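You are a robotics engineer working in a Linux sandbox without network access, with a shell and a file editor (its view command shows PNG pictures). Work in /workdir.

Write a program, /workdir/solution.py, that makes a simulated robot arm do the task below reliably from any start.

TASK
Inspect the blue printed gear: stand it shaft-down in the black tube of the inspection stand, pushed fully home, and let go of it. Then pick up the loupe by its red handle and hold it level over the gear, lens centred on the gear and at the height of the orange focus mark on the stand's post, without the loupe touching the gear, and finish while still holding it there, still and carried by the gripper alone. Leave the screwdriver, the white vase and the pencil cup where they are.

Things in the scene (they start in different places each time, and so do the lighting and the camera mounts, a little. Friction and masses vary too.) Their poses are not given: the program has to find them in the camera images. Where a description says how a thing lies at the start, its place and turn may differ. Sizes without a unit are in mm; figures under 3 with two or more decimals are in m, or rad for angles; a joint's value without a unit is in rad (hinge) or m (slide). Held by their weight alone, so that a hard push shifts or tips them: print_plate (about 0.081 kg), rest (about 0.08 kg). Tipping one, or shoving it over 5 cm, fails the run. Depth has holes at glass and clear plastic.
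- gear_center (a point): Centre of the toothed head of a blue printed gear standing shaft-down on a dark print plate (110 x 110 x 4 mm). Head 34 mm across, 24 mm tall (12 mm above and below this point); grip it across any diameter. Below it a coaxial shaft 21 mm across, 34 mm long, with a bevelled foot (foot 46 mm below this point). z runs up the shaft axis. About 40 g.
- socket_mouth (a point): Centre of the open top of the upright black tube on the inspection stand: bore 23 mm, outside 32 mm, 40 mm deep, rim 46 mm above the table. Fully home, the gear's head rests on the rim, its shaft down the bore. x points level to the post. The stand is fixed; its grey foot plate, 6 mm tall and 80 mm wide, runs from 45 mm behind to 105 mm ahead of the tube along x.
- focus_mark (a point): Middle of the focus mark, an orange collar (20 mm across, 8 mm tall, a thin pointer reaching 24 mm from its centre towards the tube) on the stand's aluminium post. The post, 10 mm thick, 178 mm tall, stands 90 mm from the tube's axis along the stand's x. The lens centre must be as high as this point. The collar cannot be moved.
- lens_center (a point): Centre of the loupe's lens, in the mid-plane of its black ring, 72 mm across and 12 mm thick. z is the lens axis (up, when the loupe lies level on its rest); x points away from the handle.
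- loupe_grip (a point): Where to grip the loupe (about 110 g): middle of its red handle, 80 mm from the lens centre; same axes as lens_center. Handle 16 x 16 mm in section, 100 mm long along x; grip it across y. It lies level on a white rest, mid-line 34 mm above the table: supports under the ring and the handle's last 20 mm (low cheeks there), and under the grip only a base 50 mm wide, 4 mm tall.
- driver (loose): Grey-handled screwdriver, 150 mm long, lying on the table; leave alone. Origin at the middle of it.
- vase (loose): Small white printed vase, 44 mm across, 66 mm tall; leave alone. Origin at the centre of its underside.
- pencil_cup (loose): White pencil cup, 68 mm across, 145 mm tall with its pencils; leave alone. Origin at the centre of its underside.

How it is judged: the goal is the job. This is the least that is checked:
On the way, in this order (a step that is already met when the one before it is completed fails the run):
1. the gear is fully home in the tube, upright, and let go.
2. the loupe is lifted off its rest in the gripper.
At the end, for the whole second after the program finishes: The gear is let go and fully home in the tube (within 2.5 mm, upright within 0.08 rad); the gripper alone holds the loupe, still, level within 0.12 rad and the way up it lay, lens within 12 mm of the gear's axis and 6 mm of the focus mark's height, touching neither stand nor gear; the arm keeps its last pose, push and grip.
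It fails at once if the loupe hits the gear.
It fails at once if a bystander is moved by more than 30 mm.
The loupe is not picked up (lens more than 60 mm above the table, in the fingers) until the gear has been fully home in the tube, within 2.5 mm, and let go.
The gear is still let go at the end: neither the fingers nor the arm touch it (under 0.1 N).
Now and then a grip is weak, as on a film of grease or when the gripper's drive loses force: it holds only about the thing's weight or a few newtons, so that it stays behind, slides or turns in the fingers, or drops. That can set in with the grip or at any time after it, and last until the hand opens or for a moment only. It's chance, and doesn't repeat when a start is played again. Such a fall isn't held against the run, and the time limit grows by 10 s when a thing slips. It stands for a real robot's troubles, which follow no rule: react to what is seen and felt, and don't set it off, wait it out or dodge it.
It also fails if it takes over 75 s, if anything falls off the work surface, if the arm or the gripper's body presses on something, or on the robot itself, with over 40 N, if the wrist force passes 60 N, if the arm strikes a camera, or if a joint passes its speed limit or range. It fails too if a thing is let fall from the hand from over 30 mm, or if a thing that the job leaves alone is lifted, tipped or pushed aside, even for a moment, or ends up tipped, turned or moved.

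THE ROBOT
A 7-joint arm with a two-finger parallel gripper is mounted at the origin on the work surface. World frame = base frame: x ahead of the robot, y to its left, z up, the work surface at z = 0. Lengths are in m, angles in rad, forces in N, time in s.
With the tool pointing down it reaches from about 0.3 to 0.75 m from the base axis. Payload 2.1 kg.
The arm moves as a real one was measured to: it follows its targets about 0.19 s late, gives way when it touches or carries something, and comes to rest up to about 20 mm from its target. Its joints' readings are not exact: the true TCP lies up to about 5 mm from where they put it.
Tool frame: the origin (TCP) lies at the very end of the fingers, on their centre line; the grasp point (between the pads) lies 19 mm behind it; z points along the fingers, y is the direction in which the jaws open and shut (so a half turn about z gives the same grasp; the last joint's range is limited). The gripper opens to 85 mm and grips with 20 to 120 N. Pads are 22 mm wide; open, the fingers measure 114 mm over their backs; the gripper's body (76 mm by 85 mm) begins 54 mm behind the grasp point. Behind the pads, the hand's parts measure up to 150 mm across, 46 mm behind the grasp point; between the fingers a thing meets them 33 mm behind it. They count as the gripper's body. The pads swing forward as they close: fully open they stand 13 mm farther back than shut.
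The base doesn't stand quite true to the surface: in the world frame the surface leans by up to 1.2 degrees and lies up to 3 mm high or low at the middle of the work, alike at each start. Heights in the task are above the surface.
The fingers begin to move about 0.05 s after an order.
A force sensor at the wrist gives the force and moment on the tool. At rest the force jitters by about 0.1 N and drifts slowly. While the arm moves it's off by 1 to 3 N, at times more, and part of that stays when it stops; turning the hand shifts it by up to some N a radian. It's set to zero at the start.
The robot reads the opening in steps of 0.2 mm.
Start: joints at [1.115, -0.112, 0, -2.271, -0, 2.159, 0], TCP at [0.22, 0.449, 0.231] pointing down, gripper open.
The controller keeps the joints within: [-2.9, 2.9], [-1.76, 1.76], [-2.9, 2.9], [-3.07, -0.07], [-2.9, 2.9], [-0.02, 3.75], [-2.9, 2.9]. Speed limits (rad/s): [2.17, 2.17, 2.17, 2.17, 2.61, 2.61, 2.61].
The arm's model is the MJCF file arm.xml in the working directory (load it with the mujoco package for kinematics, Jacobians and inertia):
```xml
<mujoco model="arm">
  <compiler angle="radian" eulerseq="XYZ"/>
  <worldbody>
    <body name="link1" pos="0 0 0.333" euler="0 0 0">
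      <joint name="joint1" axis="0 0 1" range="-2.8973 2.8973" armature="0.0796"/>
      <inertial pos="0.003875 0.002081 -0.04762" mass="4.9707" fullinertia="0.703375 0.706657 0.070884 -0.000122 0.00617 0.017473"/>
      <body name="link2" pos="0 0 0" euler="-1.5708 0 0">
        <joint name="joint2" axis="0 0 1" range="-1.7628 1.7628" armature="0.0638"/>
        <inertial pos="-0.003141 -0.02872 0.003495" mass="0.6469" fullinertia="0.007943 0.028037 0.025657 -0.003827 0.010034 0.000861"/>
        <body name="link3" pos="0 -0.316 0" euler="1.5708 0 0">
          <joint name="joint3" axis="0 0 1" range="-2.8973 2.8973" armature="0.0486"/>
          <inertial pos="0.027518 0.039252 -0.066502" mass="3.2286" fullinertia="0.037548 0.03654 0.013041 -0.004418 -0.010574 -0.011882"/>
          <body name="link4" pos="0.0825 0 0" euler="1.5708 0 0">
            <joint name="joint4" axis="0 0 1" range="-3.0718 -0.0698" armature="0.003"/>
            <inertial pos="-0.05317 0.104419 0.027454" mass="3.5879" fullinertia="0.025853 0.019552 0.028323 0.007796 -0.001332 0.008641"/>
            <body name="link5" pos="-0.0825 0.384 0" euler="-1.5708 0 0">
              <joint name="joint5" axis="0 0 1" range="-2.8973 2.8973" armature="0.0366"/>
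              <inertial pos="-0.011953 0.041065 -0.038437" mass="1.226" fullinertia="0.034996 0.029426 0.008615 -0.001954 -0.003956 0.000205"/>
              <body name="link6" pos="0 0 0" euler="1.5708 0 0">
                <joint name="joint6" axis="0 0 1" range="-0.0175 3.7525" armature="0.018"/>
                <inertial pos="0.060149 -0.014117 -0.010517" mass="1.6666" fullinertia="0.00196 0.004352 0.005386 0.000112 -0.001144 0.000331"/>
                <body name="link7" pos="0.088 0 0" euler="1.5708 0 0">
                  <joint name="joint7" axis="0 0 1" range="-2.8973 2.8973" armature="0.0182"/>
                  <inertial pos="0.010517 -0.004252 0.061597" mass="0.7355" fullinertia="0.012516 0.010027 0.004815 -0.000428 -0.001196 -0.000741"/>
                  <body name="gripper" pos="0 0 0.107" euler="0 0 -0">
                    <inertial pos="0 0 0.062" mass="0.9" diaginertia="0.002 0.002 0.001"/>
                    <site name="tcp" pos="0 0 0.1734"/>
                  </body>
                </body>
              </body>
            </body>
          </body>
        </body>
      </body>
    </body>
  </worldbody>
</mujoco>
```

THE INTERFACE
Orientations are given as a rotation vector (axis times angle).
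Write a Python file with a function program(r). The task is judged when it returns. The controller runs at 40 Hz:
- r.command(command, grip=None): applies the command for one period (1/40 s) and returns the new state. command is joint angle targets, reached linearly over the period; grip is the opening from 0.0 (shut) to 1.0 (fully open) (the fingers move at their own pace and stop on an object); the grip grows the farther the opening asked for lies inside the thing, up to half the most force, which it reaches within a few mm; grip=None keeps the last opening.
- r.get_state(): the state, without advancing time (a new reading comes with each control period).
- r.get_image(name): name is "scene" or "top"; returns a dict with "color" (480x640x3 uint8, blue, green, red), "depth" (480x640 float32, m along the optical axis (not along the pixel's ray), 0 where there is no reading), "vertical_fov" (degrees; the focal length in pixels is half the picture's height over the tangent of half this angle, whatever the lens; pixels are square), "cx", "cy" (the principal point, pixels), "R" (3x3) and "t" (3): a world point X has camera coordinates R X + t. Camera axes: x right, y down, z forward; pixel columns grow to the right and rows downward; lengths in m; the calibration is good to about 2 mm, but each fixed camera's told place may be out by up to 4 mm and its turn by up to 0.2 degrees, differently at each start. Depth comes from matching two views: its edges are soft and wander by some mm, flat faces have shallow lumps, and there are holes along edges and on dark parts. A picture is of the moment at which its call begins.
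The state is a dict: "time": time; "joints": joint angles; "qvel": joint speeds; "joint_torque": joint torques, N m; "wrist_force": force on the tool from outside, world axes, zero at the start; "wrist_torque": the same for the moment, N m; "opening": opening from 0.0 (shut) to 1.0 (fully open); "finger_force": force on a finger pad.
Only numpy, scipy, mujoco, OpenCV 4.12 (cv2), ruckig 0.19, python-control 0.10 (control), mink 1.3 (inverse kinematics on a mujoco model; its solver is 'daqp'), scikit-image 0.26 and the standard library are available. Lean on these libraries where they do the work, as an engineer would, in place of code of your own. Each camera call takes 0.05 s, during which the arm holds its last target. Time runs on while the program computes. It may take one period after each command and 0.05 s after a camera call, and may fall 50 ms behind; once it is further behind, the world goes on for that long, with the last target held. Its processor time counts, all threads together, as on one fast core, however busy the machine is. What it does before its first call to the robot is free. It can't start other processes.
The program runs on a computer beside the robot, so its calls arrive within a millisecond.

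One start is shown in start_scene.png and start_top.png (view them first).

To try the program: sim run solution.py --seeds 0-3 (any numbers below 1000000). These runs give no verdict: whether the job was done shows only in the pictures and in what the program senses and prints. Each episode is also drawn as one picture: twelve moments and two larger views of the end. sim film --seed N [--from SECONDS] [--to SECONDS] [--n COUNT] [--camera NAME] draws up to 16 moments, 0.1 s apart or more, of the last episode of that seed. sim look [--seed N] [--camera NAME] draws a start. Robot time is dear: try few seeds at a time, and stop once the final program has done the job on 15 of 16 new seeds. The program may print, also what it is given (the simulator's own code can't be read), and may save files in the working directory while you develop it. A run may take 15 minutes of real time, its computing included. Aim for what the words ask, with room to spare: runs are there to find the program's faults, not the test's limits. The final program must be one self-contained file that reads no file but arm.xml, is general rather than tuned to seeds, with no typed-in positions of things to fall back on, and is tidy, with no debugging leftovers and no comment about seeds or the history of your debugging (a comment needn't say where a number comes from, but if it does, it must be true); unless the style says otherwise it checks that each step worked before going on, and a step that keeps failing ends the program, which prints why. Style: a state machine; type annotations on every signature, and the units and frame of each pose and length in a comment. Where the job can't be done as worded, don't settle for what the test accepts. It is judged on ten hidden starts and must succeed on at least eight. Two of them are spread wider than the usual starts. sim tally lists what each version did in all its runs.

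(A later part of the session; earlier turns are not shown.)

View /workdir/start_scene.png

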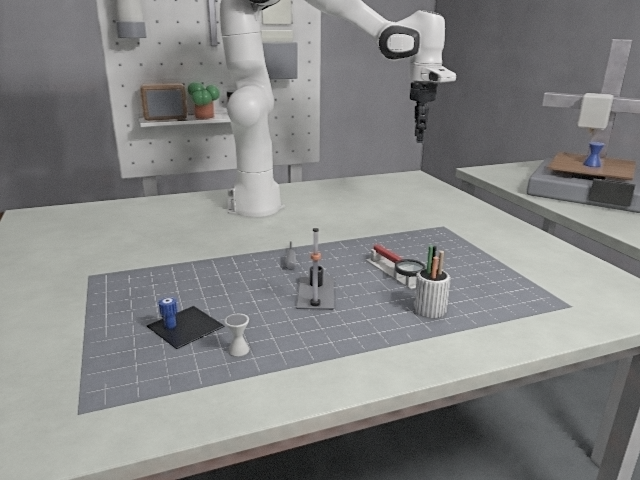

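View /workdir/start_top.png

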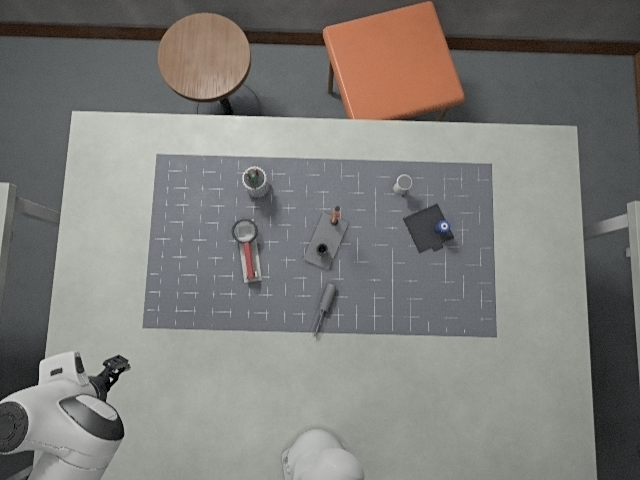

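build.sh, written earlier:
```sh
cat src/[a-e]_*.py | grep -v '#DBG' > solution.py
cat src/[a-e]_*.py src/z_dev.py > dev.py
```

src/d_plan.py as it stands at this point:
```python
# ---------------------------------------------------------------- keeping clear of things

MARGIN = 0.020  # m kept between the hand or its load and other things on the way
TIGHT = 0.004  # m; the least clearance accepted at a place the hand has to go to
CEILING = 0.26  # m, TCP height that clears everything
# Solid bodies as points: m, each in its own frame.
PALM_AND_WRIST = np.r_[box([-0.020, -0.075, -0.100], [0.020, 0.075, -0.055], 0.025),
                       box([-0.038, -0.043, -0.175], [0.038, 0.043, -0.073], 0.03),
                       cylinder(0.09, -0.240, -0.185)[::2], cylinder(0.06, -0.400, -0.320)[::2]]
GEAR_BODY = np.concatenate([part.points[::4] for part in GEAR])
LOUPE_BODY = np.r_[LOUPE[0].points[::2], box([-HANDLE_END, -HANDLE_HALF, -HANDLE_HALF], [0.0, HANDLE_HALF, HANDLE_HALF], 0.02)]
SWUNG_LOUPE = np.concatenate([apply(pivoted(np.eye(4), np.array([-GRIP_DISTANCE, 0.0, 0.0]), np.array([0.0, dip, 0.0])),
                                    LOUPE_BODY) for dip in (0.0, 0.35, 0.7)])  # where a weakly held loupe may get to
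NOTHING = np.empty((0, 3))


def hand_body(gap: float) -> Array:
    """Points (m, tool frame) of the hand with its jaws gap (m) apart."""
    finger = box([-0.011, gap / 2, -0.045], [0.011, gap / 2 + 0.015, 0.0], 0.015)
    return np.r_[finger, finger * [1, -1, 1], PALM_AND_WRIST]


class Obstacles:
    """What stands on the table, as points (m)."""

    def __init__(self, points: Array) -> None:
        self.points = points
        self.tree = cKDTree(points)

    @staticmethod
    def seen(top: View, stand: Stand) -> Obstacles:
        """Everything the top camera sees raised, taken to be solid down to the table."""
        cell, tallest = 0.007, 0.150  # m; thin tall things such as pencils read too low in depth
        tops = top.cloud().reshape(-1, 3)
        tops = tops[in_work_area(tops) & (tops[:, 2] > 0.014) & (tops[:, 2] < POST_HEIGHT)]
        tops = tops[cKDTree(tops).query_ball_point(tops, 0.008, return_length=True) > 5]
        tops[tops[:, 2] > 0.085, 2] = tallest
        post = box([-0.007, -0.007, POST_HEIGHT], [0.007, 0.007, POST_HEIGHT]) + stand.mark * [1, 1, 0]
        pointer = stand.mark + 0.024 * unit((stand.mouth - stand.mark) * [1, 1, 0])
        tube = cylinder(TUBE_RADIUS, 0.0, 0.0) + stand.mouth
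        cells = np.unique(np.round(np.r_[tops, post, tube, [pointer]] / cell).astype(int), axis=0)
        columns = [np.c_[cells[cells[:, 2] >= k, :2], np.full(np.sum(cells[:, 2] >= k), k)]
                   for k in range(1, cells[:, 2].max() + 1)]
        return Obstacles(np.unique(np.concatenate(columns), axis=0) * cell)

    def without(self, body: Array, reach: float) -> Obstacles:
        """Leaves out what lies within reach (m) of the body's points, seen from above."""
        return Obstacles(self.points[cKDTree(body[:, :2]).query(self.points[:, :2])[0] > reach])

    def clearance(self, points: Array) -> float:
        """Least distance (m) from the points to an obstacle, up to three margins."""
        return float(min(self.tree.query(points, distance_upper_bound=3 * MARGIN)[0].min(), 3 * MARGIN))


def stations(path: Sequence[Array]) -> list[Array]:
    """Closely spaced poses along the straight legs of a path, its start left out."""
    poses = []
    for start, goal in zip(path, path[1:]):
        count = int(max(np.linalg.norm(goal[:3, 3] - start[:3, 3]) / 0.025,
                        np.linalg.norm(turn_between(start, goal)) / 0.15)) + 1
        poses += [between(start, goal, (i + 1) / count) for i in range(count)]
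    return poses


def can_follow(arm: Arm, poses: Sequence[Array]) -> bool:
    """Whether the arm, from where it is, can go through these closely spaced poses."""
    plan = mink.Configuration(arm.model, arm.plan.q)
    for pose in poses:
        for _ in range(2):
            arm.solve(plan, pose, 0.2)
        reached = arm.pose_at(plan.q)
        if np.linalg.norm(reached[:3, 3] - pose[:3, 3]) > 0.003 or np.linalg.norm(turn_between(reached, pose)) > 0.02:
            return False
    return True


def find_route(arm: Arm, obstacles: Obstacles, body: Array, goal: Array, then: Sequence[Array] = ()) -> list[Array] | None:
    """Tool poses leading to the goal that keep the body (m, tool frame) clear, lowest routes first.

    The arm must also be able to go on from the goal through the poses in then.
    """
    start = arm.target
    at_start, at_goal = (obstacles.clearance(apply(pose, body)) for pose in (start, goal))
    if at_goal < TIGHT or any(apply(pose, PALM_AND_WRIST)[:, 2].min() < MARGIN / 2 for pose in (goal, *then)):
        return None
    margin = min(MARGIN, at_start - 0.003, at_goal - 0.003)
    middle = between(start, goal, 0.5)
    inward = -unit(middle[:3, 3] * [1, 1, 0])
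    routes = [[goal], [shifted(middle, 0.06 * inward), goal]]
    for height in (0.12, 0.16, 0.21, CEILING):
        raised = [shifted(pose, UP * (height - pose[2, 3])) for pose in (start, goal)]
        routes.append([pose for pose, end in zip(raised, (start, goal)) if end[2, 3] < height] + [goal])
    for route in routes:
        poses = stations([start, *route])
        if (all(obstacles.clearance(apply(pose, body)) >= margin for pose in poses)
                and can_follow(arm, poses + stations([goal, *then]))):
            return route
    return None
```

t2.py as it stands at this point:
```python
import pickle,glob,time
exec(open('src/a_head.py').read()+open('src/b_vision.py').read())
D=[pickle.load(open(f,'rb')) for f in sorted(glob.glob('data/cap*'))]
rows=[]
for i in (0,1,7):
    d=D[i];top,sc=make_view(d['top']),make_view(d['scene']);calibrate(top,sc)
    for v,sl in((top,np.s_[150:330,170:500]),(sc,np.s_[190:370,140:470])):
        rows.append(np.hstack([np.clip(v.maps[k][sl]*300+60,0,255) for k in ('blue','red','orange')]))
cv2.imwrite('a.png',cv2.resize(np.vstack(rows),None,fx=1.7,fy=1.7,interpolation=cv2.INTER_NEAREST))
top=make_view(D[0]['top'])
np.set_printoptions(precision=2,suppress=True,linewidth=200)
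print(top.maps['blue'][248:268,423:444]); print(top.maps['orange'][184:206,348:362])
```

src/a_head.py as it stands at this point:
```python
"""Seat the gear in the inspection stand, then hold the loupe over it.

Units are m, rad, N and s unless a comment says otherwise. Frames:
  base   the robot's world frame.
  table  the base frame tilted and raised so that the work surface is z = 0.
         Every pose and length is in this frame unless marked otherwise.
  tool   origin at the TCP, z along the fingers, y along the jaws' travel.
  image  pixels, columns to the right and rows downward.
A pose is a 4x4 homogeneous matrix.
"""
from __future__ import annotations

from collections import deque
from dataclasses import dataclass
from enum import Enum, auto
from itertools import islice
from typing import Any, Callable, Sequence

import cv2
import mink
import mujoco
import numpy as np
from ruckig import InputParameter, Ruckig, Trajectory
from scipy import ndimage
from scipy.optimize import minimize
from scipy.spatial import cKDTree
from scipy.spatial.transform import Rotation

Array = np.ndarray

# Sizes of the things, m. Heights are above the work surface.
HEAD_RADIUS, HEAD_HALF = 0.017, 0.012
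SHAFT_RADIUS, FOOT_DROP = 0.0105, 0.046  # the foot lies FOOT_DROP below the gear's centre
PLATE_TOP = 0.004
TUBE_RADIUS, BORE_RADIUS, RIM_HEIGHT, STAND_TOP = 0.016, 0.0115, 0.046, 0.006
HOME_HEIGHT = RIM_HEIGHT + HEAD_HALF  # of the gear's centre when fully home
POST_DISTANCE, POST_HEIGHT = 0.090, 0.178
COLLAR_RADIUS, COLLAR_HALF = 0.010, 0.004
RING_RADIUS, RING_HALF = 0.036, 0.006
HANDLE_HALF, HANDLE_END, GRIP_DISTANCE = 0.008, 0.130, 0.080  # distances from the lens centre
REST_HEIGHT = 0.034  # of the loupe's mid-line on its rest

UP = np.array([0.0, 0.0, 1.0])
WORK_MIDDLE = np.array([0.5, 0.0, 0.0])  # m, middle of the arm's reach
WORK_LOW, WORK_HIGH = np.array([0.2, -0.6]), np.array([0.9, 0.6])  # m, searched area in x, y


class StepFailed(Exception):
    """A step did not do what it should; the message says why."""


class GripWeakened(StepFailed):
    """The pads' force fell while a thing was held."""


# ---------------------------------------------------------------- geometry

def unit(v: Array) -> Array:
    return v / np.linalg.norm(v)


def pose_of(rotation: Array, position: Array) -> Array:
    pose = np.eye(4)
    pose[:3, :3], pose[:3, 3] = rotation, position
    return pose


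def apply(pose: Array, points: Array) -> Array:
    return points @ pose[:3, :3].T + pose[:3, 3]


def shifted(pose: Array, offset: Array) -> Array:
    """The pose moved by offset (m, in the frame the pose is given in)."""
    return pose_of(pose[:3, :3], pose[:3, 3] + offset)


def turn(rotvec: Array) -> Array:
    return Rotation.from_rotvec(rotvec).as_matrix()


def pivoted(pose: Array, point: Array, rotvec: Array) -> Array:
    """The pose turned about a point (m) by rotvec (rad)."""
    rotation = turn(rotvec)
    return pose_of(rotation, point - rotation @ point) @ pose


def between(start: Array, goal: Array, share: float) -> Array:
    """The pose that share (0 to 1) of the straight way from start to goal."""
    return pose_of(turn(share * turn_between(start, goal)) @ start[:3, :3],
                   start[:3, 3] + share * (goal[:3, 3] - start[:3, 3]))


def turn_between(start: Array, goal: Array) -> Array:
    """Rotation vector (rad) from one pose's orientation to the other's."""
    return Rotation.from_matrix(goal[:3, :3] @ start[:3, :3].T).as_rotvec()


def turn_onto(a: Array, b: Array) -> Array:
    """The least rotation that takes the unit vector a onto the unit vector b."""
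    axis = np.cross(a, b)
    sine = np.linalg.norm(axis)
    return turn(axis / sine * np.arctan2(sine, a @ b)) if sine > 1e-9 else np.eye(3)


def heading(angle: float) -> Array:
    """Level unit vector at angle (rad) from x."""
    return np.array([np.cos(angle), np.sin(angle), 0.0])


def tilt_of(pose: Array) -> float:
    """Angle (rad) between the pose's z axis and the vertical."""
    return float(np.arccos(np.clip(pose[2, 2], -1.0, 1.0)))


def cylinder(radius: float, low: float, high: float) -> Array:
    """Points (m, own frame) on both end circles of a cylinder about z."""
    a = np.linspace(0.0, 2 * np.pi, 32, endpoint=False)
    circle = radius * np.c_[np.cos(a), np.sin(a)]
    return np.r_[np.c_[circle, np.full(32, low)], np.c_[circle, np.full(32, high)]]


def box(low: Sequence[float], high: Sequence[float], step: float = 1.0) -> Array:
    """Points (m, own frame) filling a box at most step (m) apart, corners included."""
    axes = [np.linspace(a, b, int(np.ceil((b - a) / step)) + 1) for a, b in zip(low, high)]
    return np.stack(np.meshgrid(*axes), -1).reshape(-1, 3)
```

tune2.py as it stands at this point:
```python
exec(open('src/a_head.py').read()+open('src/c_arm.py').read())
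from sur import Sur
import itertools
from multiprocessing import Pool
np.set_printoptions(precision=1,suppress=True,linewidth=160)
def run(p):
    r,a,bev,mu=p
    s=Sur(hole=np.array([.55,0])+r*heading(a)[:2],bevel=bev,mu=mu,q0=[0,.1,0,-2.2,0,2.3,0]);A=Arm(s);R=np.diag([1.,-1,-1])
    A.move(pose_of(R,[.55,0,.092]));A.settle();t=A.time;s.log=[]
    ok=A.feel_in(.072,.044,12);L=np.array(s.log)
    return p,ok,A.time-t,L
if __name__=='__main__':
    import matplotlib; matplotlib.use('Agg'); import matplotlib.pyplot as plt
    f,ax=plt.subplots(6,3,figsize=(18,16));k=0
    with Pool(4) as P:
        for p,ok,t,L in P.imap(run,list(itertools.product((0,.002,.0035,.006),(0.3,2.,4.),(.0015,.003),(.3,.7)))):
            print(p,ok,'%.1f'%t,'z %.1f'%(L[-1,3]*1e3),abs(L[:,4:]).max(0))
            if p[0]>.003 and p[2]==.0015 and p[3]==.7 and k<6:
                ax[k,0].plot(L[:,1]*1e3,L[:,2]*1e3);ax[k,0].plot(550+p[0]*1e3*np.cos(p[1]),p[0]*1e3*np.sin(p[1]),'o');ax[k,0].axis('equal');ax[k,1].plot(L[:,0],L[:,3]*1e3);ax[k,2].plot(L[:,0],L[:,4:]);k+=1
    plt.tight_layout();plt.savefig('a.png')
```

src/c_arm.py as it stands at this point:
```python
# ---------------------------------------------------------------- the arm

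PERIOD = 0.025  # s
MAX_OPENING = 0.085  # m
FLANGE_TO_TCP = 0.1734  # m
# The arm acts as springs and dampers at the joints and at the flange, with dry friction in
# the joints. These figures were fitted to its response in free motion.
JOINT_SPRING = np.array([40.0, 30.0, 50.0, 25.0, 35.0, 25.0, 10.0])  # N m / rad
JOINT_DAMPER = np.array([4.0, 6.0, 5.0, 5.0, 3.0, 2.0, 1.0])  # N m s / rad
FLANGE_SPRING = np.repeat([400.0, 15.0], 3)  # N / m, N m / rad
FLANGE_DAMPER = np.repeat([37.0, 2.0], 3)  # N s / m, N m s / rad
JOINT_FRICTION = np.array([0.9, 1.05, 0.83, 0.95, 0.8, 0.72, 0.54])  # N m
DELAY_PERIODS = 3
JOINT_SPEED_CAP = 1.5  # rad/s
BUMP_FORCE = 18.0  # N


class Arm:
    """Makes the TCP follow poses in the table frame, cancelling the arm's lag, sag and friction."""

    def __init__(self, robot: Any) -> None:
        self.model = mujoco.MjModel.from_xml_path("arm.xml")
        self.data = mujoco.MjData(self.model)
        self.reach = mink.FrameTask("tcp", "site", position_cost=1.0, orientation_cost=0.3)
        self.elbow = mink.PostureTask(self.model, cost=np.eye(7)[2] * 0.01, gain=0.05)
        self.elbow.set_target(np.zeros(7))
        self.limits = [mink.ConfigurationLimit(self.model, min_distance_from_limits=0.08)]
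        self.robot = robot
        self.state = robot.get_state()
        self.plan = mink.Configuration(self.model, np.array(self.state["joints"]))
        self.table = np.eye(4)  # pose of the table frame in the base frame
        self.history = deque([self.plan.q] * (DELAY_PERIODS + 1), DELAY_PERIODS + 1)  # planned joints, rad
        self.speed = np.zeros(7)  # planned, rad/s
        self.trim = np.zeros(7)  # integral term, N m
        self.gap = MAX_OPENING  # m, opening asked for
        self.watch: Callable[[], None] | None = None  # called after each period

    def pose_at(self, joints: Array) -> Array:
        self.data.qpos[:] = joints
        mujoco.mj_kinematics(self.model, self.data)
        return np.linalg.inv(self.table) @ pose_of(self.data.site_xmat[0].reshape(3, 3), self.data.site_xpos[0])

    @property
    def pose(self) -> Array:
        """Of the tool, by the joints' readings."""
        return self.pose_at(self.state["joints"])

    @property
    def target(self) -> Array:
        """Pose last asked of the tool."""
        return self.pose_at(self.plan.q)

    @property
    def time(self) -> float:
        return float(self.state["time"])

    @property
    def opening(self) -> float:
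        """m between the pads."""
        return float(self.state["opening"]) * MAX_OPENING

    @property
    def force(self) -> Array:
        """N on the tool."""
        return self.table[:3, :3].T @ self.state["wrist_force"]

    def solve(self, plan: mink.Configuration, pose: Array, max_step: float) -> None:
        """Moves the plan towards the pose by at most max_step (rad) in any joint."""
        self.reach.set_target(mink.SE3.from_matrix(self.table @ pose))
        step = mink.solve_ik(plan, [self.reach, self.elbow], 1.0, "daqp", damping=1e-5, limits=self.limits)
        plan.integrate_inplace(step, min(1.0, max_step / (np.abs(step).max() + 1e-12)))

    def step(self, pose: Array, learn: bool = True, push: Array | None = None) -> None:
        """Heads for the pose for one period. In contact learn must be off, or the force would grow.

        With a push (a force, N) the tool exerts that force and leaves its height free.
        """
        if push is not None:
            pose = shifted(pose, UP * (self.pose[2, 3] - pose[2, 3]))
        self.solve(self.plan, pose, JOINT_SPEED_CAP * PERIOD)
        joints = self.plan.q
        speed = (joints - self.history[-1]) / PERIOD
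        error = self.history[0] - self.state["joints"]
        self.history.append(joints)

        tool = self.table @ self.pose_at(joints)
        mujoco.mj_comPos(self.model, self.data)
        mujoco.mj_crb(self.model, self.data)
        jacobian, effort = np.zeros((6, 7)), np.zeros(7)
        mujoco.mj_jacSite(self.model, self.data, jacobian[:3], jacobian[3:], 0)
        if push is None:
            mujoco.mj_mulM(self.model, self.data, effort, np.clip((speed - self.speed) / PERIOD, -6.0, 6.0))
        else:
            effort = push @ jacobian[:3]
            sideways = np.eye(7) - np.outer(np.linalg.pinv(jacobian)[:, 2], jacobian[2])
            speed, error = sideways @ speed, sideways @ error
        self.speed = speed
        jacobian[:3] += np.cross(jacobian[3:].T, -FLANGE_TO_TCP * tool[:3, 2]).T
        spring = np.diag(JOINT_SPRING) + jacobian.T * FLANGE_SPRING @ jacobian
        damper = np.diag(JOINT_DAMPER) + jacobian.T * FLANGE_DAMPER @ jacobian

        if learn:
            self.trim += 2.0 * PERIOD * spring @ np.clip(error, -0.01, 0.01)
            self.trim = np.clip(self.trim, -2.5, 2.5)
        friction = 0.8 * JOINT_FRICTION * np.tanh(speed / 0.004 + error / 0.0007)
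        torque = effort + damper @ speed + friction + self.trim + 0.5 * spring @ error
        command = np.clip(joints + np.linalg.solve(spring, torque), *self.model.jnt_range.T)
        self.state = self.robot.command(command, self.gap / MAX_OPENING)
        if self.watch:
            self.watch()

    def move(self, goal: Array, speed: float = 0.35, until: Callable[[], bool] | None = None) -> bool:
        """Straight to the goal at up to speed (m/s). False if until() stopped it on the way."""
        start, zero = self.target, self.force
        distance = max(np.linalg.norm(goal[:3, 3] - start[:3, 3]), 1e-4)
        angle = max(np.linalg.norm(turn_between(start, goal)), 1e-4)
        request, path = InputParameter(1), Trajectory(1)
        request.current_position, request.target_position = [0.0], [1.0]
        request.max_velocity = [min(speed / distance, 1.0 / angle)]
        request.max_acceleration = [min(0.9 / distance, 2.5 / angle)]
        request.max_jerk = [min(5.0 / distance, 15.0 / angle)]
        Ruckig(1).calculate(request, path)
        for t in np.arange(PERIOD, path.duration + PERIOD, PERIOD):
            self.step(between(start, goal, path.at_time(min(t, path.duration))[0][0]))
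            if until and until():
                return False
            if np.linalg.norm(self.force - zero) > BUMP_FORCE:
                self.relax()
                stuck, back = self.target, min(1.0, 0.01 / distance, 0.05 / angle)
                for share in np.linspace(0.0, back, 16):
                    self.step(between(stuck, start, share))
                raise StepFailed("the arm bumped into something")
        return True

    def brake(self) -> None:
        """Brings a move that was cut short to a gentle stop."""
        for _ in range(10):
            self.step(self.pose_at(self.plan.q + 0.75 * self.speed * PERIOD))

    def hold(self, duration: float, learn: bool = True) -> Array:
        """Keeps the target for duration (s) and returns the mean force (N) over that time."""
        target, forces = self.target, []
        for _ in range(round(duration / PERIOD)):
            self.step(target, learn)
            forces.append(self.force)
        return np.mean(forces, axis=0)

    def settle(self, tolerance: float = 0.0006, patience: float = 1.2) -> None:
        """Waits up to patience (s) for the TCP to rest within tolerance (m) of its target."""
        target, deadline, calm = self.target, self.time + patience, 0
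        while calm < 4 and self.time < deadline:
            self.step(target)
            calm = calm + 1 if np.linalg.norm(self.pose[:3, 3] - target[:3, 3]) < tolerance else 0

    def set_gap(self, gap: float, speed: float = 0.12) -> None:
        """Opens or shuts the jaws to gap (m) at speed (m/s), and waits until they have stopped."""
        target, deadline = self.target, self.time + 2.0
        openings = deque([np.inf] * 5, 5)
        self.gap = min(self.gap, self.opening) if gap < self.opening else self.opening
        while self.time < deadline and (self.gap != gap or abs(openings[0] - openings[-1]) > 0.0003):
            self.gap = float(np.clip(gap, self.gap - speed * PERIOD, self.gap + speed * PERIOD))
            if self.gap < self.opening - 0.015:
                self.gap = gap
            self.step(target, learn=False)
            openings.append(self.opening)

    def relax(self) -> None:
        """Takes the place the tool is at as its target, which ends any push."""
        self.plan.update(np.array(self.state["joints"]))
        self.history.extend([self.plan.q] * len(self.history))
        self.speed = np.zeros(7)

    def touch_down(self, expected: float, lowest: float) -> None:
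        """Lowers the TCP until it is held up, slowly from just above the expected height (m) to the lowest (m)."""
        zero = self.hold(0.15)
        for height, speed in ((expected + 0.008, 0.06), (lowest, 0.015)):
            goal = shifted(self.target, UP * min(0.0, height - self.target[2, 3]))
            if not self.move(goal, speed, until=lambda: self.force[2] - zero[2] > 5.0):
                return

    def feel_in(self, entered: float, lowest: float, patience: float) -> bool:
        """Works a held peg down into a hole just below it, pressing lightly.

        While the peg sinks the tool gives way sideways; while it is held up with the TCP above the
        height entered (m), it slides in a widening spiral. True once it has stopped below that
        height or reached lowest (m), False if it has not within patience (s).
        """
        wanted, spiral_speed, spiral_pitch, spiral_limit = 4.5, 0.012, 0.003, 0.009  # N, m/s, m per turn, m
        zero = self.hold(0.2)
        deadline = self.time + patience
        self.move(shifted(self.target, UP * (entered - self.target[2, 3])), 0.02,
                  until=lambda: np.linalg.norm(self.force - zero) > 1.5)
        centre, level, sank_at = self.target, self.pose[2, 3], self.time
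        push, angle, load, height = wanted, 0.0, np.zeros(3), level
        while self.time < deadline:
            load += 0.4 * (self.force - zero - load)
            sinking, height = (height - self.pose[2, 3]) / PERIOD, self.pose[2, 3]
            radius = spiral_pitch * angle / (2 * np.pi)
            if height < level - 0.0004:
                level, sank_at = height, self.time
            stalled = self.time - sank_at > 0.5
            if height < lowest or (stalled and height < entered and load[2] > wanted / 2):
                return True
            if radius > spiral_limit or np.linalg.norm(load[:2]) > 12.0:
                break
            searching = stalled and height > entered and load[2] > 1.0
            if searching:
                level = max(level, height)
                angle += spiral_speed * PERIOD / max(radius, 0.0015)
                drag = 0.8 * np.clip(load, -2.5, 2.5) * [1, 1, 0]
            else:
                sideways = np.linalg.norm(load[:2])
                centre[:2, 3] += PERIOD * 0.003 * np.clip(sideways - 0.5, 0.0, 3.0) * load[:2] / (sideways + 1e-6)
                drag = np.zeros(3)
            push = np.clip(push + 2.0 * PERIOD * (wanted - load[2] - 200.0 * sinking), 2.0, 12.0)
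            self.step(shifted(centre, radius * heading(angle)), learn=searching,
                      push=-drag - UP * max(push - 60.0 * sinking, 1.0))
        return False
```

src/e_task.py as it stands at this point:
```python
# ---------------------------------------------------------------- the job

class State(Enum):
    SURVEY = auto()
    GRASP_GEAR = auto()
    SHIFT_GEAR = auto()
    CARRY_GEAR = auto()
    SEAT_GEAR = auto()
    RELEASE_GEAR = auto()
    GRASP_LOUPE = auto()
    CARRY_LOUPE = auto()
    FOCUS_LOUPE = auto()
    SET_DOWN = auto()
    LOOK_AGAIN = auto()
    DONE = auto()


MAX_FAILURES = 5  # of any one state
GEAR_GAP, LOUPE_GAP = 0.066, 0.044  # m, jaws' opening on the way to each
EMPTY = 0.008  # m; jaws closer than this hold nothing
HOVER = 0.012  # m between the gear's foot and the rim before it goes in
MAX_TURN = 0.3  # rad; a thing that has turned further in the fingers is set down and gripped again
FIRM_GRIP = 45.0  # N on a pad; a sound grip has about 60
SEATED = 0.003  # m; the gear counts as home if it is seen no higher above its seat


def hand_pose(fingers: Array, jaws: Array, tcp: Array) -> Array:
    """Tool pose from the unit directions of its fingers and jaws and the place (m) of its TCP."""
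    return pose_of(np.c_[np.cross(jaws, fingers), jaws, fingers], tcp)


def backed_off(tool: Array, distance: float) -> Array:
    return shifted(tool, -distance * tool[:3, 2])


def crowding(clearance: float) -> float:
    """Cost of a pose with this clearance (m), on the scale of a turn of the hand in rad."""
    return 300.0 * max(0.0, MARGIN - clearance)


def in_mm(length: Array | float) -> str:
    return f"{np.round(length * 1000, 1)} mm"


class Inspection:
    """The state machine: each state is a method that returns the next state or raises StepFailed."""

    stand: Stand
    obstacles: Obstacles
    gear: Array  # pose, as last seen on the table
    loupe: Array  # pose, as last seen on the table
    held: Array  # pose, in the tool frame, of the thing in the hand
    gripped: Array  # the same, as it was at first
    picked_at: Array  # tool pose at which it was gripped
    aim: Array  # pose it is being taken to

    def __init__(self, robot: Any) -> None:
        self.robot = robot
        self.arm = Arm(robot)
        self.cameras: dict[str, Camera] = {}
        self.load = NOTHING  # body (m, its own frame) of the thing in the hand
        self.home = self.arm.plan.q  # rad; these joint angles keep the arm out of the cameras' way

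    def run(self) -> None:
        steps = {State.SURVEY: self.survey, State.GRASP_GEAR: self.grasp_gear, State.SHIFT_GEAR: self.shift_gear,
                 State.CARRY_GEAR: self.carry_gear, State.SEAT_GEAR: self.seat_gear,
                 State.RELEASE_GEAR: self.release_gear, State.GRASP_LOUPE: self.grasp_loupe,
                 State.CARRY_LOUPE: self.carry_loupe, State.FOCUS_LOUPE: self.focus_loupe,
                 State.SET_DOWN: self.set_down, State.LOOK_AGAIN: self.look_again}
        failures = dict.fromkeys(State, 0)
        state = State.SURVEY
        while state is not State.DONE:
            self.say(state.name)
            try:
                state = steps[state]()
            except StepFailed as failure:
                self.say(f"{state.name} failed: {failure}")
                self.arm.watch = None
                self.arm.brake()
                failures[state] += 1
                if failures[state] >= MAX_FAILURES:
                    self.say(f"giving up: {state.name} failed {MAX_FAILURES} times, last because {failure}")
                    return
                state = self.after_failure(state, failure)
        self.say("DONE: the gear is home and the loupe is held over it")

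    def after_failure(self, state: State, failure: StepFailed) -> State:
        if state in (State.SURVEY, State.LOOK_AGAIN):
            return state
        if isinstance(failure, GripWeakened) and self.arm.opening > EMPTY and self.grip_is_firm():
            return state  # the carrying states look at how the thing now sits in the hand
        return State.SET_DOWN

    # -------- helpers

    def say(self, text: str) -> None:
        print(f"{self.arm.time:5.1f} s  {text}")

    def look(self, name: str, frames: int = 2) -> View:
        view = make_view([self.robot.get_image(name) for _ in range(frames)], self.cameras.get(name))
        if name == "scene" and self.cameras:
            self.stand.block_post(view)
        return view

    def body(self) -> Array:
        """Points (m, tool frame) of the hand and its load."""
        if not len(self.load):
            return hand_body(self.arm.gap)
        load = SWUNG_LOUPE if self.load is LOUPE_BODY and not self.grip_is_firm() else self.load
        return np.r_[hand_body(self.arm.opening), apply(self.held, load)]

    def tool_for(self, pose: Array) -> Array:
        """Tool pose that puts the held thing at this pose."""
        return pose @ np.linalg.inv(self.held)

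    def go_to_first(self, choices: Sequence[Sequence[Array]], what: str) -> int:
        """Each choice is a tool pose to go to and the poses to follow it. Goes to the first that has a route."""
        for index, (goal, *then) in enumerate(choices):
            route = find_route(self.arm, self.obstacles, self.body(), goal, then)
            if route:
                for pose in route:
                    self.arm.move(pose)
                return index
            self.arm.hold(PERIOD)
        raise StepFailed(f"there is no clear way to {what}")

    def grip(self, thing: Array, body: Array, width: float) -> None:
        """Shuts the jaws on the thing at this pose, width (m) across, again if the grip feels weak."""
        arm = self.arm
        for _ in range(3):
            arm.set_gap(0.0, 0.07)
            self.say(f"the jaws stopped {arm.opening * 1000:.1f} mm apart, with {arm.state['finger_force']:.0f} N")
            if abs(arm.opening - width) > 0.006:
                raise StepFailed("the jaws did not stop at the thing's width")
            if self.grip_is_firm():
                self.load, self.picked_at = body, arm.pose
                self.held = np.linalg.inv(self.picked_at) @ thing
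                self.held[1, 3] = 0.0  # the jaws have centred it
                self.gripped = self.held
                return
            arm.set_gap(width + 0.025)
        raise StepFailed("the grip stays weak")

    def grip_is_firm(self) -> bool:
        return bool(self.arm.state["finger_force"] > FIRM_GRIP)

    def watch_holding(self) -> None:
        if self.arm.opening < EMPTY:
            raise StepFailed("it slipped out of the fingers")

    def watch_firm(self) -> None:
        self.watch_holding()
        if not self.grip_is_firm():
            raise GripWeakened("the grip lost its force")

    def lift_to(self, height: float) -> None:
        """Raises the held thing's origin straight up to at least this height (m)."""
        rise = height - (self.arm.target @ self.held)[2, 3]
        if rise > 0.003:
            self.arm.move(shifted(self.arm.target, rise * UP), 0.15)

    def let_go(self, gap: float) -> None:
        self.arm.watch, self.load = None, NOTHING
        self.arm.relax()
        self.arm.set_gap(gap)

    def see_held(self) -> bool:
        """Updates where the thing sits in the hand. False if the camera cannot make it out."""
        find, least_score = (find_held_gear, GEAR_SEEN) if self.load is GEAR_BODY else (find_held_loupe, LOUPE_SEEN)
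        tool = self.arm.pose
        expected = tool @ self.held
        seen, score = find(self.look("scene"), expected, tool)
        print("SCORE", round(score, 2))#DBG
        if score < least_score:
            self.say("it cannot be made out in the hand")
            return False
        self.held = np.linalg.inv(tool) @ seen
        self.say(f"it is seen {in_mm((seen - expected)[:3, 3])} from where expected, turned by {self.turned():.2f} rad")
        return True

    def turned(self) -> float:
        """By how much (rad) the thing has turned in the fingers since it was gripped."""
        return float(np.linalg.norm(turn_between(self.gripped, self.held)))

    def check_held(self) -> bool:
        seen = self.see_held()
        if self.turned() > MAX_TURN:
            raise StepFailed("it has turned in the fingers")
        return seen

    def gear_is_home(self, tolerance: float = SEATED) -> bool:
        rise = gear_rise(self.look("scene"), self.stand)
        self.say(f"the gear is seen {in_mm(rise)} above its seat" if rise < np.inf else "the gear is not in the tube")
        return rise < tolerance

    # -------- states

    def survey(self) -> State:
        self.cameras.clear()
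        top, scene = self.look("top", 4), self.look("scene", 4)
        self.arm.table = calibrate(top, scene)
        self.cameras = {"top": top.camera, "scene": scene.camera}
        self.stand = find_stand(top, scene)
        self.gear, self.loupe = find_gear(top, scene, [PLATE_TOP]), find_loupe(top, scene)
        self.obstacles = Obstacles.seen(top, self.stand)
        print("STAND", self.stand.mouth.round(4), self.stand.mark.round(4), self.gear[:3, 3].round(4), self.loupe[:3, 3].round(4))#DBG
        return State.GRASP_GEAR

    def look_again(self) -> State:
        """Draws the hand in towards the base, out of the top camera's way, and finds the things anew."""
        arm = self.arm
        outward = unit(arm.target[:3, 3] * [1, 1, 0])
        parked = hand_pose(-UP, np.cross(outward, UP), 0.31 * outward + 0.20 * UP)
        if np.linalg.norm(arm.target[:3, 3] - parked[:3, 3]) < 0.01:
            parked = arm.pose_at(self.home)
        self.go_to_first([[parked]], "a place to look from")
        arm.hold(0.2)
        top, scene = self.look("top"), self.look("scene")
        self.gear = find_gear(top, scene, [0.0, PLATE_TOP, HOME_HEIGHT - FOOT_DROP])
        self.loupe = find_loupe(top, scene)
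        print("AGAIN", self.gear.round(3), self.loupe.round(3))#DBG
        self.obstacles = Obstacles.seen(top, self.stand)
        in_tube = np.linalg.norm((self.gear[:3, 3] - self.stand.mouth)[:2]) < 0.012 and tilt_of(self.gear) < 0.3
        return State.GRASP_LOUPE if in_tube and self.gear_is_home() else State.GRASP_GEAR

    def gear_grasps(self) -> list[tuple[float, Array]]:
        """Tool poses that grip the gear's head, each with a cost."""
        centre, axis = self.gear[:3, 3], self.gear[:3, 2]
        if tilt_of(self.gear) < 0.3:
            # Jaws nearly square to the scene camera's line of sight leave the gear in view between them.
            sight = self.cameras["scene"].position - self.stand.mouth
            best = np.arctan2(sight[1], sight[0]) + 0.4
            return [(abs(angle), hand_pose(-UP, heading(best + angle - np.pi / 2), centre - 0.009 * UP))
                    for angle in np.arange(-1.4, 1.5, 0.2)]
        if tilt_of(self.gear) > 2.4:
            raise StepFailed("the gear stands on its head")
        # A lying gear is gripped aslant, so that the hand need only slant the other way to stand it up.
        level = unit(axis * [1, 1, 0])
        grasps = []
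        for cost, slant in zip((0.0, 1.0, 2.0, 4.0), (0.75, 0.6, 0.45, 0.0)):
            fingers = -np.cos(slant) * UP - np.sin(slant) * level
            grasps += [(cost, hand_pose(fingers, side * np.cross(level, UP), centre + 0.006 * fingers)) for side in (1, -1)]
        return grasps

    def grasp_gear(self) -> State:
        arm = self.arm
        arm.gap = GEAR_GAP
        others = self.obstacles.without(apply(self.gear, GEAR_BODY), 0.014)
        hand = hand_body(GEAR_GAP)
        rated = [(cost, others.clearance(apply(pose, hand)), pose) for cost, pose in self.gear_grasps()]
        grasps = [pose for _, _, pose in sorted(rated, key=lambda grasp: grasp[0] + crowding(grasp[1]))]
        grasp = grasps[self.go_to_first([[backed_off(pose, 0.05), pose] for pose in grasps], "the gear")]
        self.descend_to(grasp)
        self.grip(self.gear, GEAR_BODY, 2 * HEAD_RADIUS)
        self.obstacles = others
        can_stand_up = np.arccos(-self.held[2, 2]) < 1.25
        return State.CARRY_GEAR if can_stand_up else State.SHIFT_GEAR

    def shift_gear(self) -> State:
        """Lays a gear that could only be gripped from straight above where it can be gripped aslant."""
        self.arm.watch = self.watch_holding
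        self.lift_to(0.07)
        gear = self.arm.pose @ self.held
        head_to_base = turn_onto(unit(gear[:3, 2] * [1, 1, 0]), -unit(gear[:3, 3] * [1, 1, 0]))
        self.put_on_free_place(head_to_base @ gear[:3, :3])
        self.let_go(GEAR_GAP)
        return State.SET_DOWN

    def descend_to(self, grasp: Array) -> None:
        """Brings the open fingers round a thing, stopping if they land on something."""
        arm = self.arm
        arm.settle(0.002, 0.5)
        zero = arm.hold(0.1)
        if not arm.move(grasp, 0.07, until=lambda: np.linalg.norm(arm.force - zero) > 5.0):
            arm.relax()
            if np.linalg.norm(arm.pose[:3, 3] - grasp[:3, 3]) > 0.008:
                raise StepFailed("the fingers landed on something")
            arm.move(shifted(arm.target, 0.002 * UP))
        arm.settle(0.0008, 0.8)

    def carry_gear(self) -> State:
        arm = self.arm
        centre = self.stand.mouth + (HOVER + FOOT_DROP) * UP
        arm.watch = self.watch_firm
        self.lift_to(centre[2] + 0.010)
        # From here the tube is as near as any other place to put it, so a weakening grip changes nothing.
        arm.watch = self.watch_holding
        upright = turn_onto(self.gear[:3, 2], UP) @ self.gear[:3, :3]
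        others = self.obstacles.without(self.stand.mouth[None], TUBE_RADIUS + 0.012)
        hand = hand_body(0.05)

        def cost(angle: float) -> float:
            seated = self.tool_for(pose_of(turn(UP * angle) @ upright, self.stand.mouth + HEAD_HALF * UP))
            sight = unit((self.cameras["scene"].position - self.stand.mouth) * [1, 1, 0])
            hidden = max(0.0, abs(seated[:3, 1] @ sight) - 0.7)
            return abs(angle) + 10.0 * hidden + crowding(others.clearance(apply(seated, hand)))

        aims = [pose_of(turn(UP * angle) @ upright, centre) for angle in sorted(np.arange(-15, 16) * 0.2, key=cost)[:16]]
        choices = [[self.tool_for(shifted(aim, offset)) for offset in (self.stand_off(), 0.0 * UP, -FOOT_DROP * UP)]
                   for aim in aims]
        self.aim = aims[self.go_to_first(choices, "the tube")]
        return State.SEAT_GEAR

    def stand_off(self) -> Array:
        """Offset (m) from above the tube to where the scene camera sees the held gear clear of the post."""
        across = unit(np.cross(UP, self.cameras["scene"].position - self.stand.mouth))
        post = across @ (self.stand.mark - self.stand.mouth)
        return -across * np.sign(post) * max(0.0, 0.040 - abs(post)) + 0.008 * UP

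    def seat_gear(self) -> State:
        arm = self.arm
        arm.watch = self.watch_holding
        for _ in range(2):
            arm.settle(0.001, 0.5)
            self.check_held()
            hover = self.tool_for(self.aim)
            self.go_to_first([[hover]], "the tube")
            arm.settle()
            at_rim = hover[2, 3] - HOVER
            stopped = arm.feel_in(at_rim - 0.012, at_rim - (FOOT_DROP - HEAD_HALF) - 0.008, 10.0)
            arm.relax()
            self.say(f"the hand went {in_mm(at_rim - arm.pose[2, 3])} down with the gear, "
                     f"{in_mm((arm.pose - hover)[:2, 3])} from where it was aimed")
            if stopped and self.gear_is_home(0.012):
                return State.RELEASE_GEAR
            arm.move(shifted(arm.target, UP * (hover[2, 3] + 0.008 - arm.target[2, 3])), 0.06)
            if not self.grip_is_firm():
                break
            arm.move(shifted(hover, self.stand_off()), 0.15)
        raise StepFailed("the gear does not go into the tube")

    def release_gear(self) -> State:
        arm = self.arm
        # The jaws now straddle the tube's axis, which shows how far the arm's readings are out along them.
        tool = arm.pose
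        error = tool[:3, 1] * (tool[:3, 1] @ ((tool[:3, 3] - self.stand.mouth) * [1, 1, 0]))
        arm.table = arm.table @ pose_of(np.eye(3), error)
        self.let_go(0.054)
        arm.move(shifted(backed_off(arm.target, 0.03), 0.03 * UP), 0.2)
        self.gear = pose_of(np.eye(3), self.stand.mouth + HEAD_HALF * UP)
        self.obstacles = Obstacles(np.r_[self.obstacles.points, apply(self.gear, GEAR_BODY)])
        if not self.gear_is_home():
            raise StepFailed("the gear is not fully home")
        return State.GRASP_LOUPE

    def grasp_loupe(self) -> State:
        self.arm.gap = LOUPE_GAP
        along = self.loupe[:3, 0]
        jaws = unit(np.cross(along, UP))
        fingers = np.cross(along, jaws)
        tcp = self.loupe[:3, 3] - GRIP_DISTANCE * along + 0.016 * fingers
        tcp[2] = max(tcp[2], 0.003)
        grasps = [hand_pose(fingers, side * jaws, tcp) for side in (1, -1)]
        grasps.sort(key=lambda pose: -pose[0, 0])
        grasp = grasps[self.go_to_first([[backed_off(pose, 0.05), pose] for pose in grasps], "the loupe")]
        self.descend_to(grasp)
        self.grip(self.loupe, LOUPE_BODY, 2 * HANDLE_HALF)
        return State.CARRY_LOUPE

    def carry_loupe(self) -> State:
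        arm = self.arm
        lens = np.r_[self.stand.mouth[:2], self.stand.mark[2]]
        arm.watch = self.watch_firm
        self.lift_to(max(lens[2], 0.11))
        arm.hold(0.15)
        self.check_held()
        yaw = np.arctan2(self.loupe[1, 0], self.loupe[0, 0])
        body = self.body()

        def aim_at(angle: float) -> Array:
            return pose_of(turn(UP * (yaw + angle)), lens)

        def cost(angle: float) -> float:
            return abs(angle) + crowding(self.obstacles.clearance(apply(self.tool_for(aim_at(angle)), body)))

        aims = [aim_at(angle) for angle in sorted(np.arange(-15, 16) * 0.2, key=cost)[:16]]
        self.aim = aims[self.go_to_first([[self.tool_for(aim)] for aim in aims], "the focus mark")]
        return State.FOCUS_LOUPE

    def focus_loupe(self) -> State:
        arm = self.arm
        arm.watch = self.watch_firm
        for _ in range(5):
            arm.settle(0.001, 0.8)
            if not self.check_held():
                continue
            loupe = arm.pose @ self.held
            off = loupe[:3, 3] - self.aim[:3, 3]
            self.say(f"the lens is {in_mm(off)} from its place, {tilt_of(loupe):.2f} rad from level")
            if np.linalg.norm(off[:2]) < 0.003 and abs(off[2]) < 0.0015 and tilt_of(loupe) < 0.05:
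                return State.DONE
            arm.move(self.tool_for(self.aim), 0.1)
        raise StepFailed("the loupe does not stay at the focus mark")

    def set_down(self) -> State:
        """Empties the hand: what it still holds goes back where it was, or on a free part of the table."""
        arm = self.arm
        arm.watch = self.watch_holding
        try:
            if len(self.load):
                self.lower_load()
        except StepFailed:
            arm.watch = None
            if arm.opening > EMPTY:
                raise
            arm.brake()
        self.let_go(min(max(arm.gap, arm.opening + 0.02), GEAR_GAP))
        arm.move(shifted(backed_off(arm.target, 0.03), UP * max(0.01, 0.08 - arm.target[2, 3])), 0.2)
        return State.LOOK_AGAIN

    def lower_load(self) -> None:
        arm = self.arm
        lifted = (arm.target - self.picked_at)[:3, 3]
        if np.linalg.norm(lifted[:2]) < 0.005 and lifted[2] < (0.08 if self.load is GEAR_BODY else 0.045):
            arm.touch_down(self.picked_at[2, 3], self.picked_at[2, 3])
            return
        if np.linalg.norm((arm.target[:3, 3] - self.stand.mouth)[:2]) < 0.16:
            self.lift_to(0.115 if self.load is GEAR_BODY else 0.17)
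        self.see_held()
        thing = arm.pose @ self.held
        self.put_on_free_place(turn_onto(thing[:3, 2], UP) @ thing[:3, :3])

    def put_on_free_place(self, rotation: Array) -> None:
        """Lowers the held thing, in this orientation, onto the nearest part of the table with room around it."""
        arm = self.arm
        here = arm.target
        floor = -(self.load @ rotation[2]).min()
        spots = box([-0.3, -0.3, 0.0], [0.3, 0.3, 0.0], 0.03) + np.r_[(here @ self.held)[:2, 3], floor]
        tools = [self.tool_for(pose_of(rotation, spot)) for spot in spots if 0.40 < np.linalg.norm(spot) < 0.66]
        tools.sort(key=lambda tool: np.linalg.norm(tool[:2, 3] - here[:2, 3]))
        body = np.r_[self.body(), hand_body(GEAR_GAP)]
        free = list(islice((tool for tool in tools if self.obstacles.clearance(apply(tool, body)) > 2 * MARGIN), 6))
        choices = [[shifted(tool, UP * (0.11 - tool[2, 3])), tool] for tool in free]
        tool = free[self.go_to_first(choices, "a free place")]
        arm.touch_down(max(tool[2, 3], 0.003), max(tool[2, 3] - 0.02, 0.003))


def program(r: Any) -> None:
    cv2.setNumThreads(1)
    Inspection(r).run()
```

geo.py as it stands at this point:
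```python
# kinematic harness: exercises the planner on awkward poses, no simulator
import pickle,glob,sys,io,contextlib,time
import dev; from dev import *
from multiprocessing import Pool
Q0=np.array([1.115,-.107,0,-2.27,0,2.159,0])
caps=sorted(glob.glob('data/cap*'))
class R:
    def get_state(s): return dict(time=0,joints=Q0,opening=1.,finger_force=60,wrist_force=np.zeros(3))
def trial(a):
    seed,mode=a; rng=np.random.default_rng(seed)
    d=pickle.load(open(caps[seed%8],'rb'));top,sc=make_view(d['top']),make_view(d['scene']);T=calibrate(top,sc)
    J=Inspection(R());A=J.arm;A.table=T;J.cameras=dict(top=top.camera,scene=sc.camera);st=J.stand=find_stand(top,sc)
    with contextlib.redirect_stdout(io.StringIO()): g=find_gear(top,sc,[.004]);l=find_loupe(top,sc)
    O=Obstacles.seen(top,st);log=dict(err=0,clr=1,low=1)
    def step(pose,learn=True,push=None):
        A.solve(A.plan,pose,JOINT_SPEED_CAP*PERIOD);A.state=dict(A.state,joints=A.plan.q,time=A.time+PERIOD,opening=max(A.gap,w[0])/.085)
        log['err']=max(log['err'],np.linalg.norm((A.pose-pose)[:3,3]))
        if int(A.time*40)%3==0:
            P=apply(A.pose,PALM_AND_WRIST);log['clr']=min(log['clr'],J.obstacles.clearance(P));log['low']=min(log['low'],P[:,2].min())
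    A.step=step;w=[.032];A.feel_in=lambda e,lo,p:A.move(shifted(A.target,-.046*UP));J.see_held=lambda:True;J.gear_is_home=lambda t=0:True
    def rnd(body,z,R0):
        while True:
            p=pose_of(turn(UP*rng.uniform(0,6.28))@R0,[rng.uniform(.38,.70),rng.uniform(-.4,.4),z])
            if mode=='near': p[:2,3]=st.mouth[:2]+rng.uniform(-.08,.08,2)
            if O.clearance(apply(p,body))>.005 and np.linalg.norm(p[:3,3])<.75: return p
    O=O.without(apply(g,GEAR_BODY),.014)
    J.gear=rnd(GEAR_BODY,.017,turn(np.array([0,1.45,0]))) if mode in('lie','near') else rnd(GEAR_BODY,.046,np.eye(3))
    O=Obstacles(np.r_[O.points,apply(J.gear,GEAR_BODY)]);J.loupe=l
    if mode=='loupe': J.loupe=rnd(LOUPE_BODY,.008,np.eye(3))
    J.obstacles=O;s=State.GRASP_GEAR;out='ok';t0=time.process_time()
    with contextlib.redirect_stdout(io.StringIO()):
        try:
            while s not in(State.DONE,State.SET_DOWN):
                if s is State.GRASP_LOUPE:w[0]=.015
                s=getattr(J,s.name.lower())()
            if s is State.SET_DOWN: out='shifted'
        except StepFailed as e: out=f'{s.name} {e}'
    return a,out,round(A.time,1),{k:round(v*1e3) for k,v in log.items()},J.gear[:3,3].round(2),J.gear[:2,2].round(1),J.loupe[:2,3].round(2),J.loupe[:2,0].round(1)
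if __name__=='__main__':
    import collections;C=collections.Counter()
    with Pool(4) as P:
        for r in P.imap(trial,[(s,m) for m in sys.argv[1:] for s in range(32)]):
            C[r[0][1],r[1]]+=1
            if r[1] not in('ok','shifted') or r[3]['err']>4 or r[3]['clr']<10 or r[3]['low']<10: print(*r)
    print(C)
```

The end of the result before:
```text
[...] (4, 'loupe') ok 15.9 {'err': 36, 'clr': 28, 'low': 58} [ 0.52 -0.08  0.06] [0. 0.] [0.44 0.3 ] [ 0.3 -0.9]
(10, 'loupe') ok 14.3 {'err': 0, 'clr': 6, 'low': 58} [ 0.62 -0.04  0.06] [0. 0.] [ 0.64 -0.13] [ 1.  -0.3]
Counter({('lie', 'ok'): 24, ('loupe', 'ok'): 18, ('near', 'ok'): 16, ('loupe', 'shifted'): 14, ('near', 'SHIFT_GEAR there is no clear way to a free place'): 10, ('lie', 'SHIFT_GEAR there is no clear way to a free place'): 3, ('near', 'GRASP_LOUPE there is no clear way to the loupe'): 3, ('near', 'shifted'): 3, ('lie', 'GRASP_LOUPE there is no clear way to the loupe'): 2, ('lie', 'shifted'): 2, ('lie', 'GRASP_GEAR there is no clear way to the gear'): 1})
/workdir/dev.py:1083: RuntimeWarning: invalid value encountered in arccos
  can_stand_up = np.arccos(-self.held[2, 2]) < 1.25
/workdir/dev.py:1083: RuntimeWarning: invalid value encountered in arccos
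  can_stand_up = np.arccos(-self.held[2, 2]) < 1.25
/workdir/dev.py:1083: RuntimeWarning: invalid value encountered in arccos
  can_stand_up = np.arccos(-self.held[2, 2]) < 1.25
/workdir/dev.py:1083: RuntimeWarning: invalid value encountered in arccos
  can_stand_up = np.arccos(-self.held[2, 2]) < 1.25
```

```bash
cd /workdir; python3 - <<'E'
def sub(s,a,b):
    assert a in s,a
    return s.replace(a,b)
p=open('src/d_plan.py').read()
a=p.index("def stations");b=p.index("def can_follow");c=p.index("def find_route")
stations=p[a:b];p=p[:a]+p[c:]
p=sub(p,"can_follow(arm, poses + stations([goal, *then]))","arm.rehearse(poses + stations([goal, *then])) < np.inf")
open('src/d_plan.py','w').write(p)
s=open('src/a_head.py').read()
s=sub(s,"def turn_onto",stations+"def turn_onto")
open('src/a_head.py','w').write(s)

s=open('src/c_arm.py').read()
s=sub(s,'''        step = mink.solve_ik(plan, [self.reach, self.elbow], 1.0,''','''        # The elbow is kept up, except with the hand aslant, when the wrist needs it to get past its singularity.
        tasks = [self.reach, self.elbow] if pose[2, 2] < -0.95 else [self.reach]
        step = mink.solve_ik(plan, tasks, 1.0,''')
s=sub(s,"    def step(self",'''    def rehearse(self, poses: Sequence[Array]) -> float:
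        """Largest joint step (rad) in going through these closely spaced poses; infinite if the arm cannot."""
        plan, largest = mink.Configuration(self.model, self.plan.q), 1e-4
        for pose in poses:
            before = plan.q
            for _ in range(2):
                self.solve(plan, pose, 0.2)
            reached = self.pose_at(plan.q)
            if np.linalg.norm(reached[:3, 3] - pose[:3, 3]) > 0.003 or np.linalg.norm(turn_between(reached, pose)) > 0.02:
                return np.inf
            largest = max(largest, np.abs(plan.q - before).max())
        return largest

    def step(self''')
s=sub(s,"        request, path =",'''        poses = stations([start, goal])
        sweep = self.rehearse(poses) * len(poses)
        if sweep == np.inf:
            raise StepFailed("the arm cannot reach that far")
        request, path =''')
s=sub(s,"1.0 / angle)]","1.0 / angle, 0.8 * JOINT_SPEED_CAP / sweep)]")
s=sub(s,"2.5 / angle)]","2.5 / angle, 4.0 / sweep)]")
open('src/c_arm.py','w').write(s)

s=open('src/e_task.py').read()
s=sub(s,"np.arccos(-self.held[2, 2]) < 1.25","-self.held[2, 2] > 0.3  # with the hand no flatter than about 20 degrees above level")
s=sub(s,'''        head_to_base = turn_onto(unit(gear[:3, 2] * [1, 1, 0]), -unit(gear[:3, 3] * [1, 1, 0]))
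        self.put_on_free_place(head_to_base @ gear[:3, :3])
''','''        # Its head is to point towards the base or sideways, where the slanting hand has room and reach.
        inward = -unit(gear[:3, 3] * [1, 1, 0])
        angles = [angle for angle in np.arange(-6, 7) * 0.5 if turn(UP * angle) @ gear[:3, 2] @ inward > 0.2]
        self.put_on_free_place([turn(UP * angle) @ gear[:3, :3] for angle in sorted(angles, key=abs)])
''')
s=sub(s,"self.put_on_free_place(turn_onto(thing[:3, 2], UP) @ thing[:3, :3])","level = turn_onto(thing[:3, 2], UP) @ thing[:3, :3]\n        self.put_on_free_place([turn(UP * angle) @ level for angle in (0.0, 0.8, -0.8)])")
a=s.index("    def put_on_free_place");b=s.index("def program")
s=s[:a]+'''    def free_places(self, rotation: Array) -> list[Array]:
        """The nearest few tool poses that put the held thing, so oriented, on the table with room around it."""
        here = self.arm.target
        floor = -(self.load @ rotation[2]).min()
        spots = box([-0.3, -0.3, 0.0], [0.3, 0.3, 0.0], 0.03) + np.r_[(here @ self.held)[:2, 3], floor]
        tools = [self.tool_for(pose_of(rotation, spot)) for spot in spots if 0.40 < np.linalg.norm(spot) < 0.66]
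        tools.sort(key=lambda tool: np.linalg.norm(tool[:2, 3] - here[:2, 3]))
        body = np.r_[self.body(), hand_body(GEAR_GAP)]
        return list(islice((tool for tool in tools if self.obstacles.clearance(apply(tool, body)) > 2 * MARGIN), 4))

    def put_on_free_place(self, rotations: Sequence[Array]) -> None:
        """Lowers the held thing onto the table, in the first of these orientations that can be reached."""
        places = (tool for rotation in rotations for tool in self.free_places(rotation))
        _, tool = self.go_to_first(([shifted(tool, UP * (0.11 - tool[2, 3])), tool] for tool in places), "a free place")
        self.arm.touch_down(max(tool[2, 3], 0.003), max(tool[2, 3] - 0.02, 0.003))


'''+s[b:]
a=s.index("    def go_to_first");b=s.index("    def grip(")
s=s[:a]+'''    def go_to_first(self, choices: Iterable[Sequence[Array]], what: str) -> Sequence[Array]:
        """Each choice is a tool pose to go to and the poses to follow it. Takes the first that has a route."""
        for choice in choices:
            route = find_route(self.arm, self.obstacles, self.body(), choice[0], choice[1:])
            if route:
                for pose in route:
                    self.arm.move(pose)
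                return choice
        raise StepFailed(f"there is no clear way to {what}")

'''+s[b:]
s=sub(s,'''grasp = grasps[self.go_to_first([[backed_off(pose, 0.05), pose] for pose in grasps], "the gear")]''','''_, grasp = self.go_to_first([[backed_off(pose, 0.05), pose] for pose in grasps], "the gear")''')
s=sub(s,'''grasp = grasps[self.go_to_first([[backed_off(pose, 0.05), pose] for pose in grasps], "the loupe")]''','''_, grasp = self.go_to_first([[backed_off(pose, 0.05), pose] for pose in grasps], "the loupe")''')
s=sub(s,'''self.aim = aims[self.go_to_first(choices, "the tube")]''','''self.aim = self.go_to_first(choices, "the tube")[1] @ self.held''')
s=sub(s,'''self.aim = aims[self.go_to_first([[self.tool_for(aim)] for aim in aims], "the focus mark")]''','''self.aim = self.go_to_first([[self.tool_for(aim)] for aim in aims], "the focus mark")[0] @ self.held''')
s=sub(s,"        arm.gap = GEAR_GAP\n","        arm.gap = GEAR_GAP if tilt_of(self.gear) < 0.3 else 0.054  # a fallen gear may lie close to something\n")
s=sub(s,"hand = hand_body(GEAR_GAP)\n        rated","hand = hand_body(arm.gap)\n        rated")
s=sub(s,"for cost, pose in self.gear_grasps()]","for cost, pose in self.gear_grasps()\n                 if others.clearance(apply(pose, PALM_AND_WRIST)) > 2 * TIGHT]")
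s=sub(s,"key=cost)[:16]]\n        choices","key=cost)]\n        choices")
open('src/e_task.py','w').write(s)
s=open('src/a_head.py').read();s=sub(s,"Callable, Sequence","Callable, Iterable, Sequence");open('src/a_head.py','w').write(s)
s=open('geo.py').read();s=s.replace("J.obstacles=O;s=","J.obstacles=O;G0=J.gear;s=").replace("J.gear[:3,3].round(2),J.gear[:2,2]","G0[:3,3].round(2),G0[:2,2]").replace("round(A.time,1),","round(A.time,1),round(time.process_time()-t0,1),");open('geo.py','w').write(s)
E
sh build.sh; OMP_NUM_THREADS=1 python3 geo.py lie near loupe
```

```text
Traceback (most recent call last):
  File "/workdir/geo.py", line 44, in <module>
    if r[1] not in('ok','shifted') or r[3]['err']>4 or r[3]['clr']<10 or r[3]['low']<10: print(*r)
                                      ~~~~^^^^^^^
TypeError: 'float' object is not subscriptable
```

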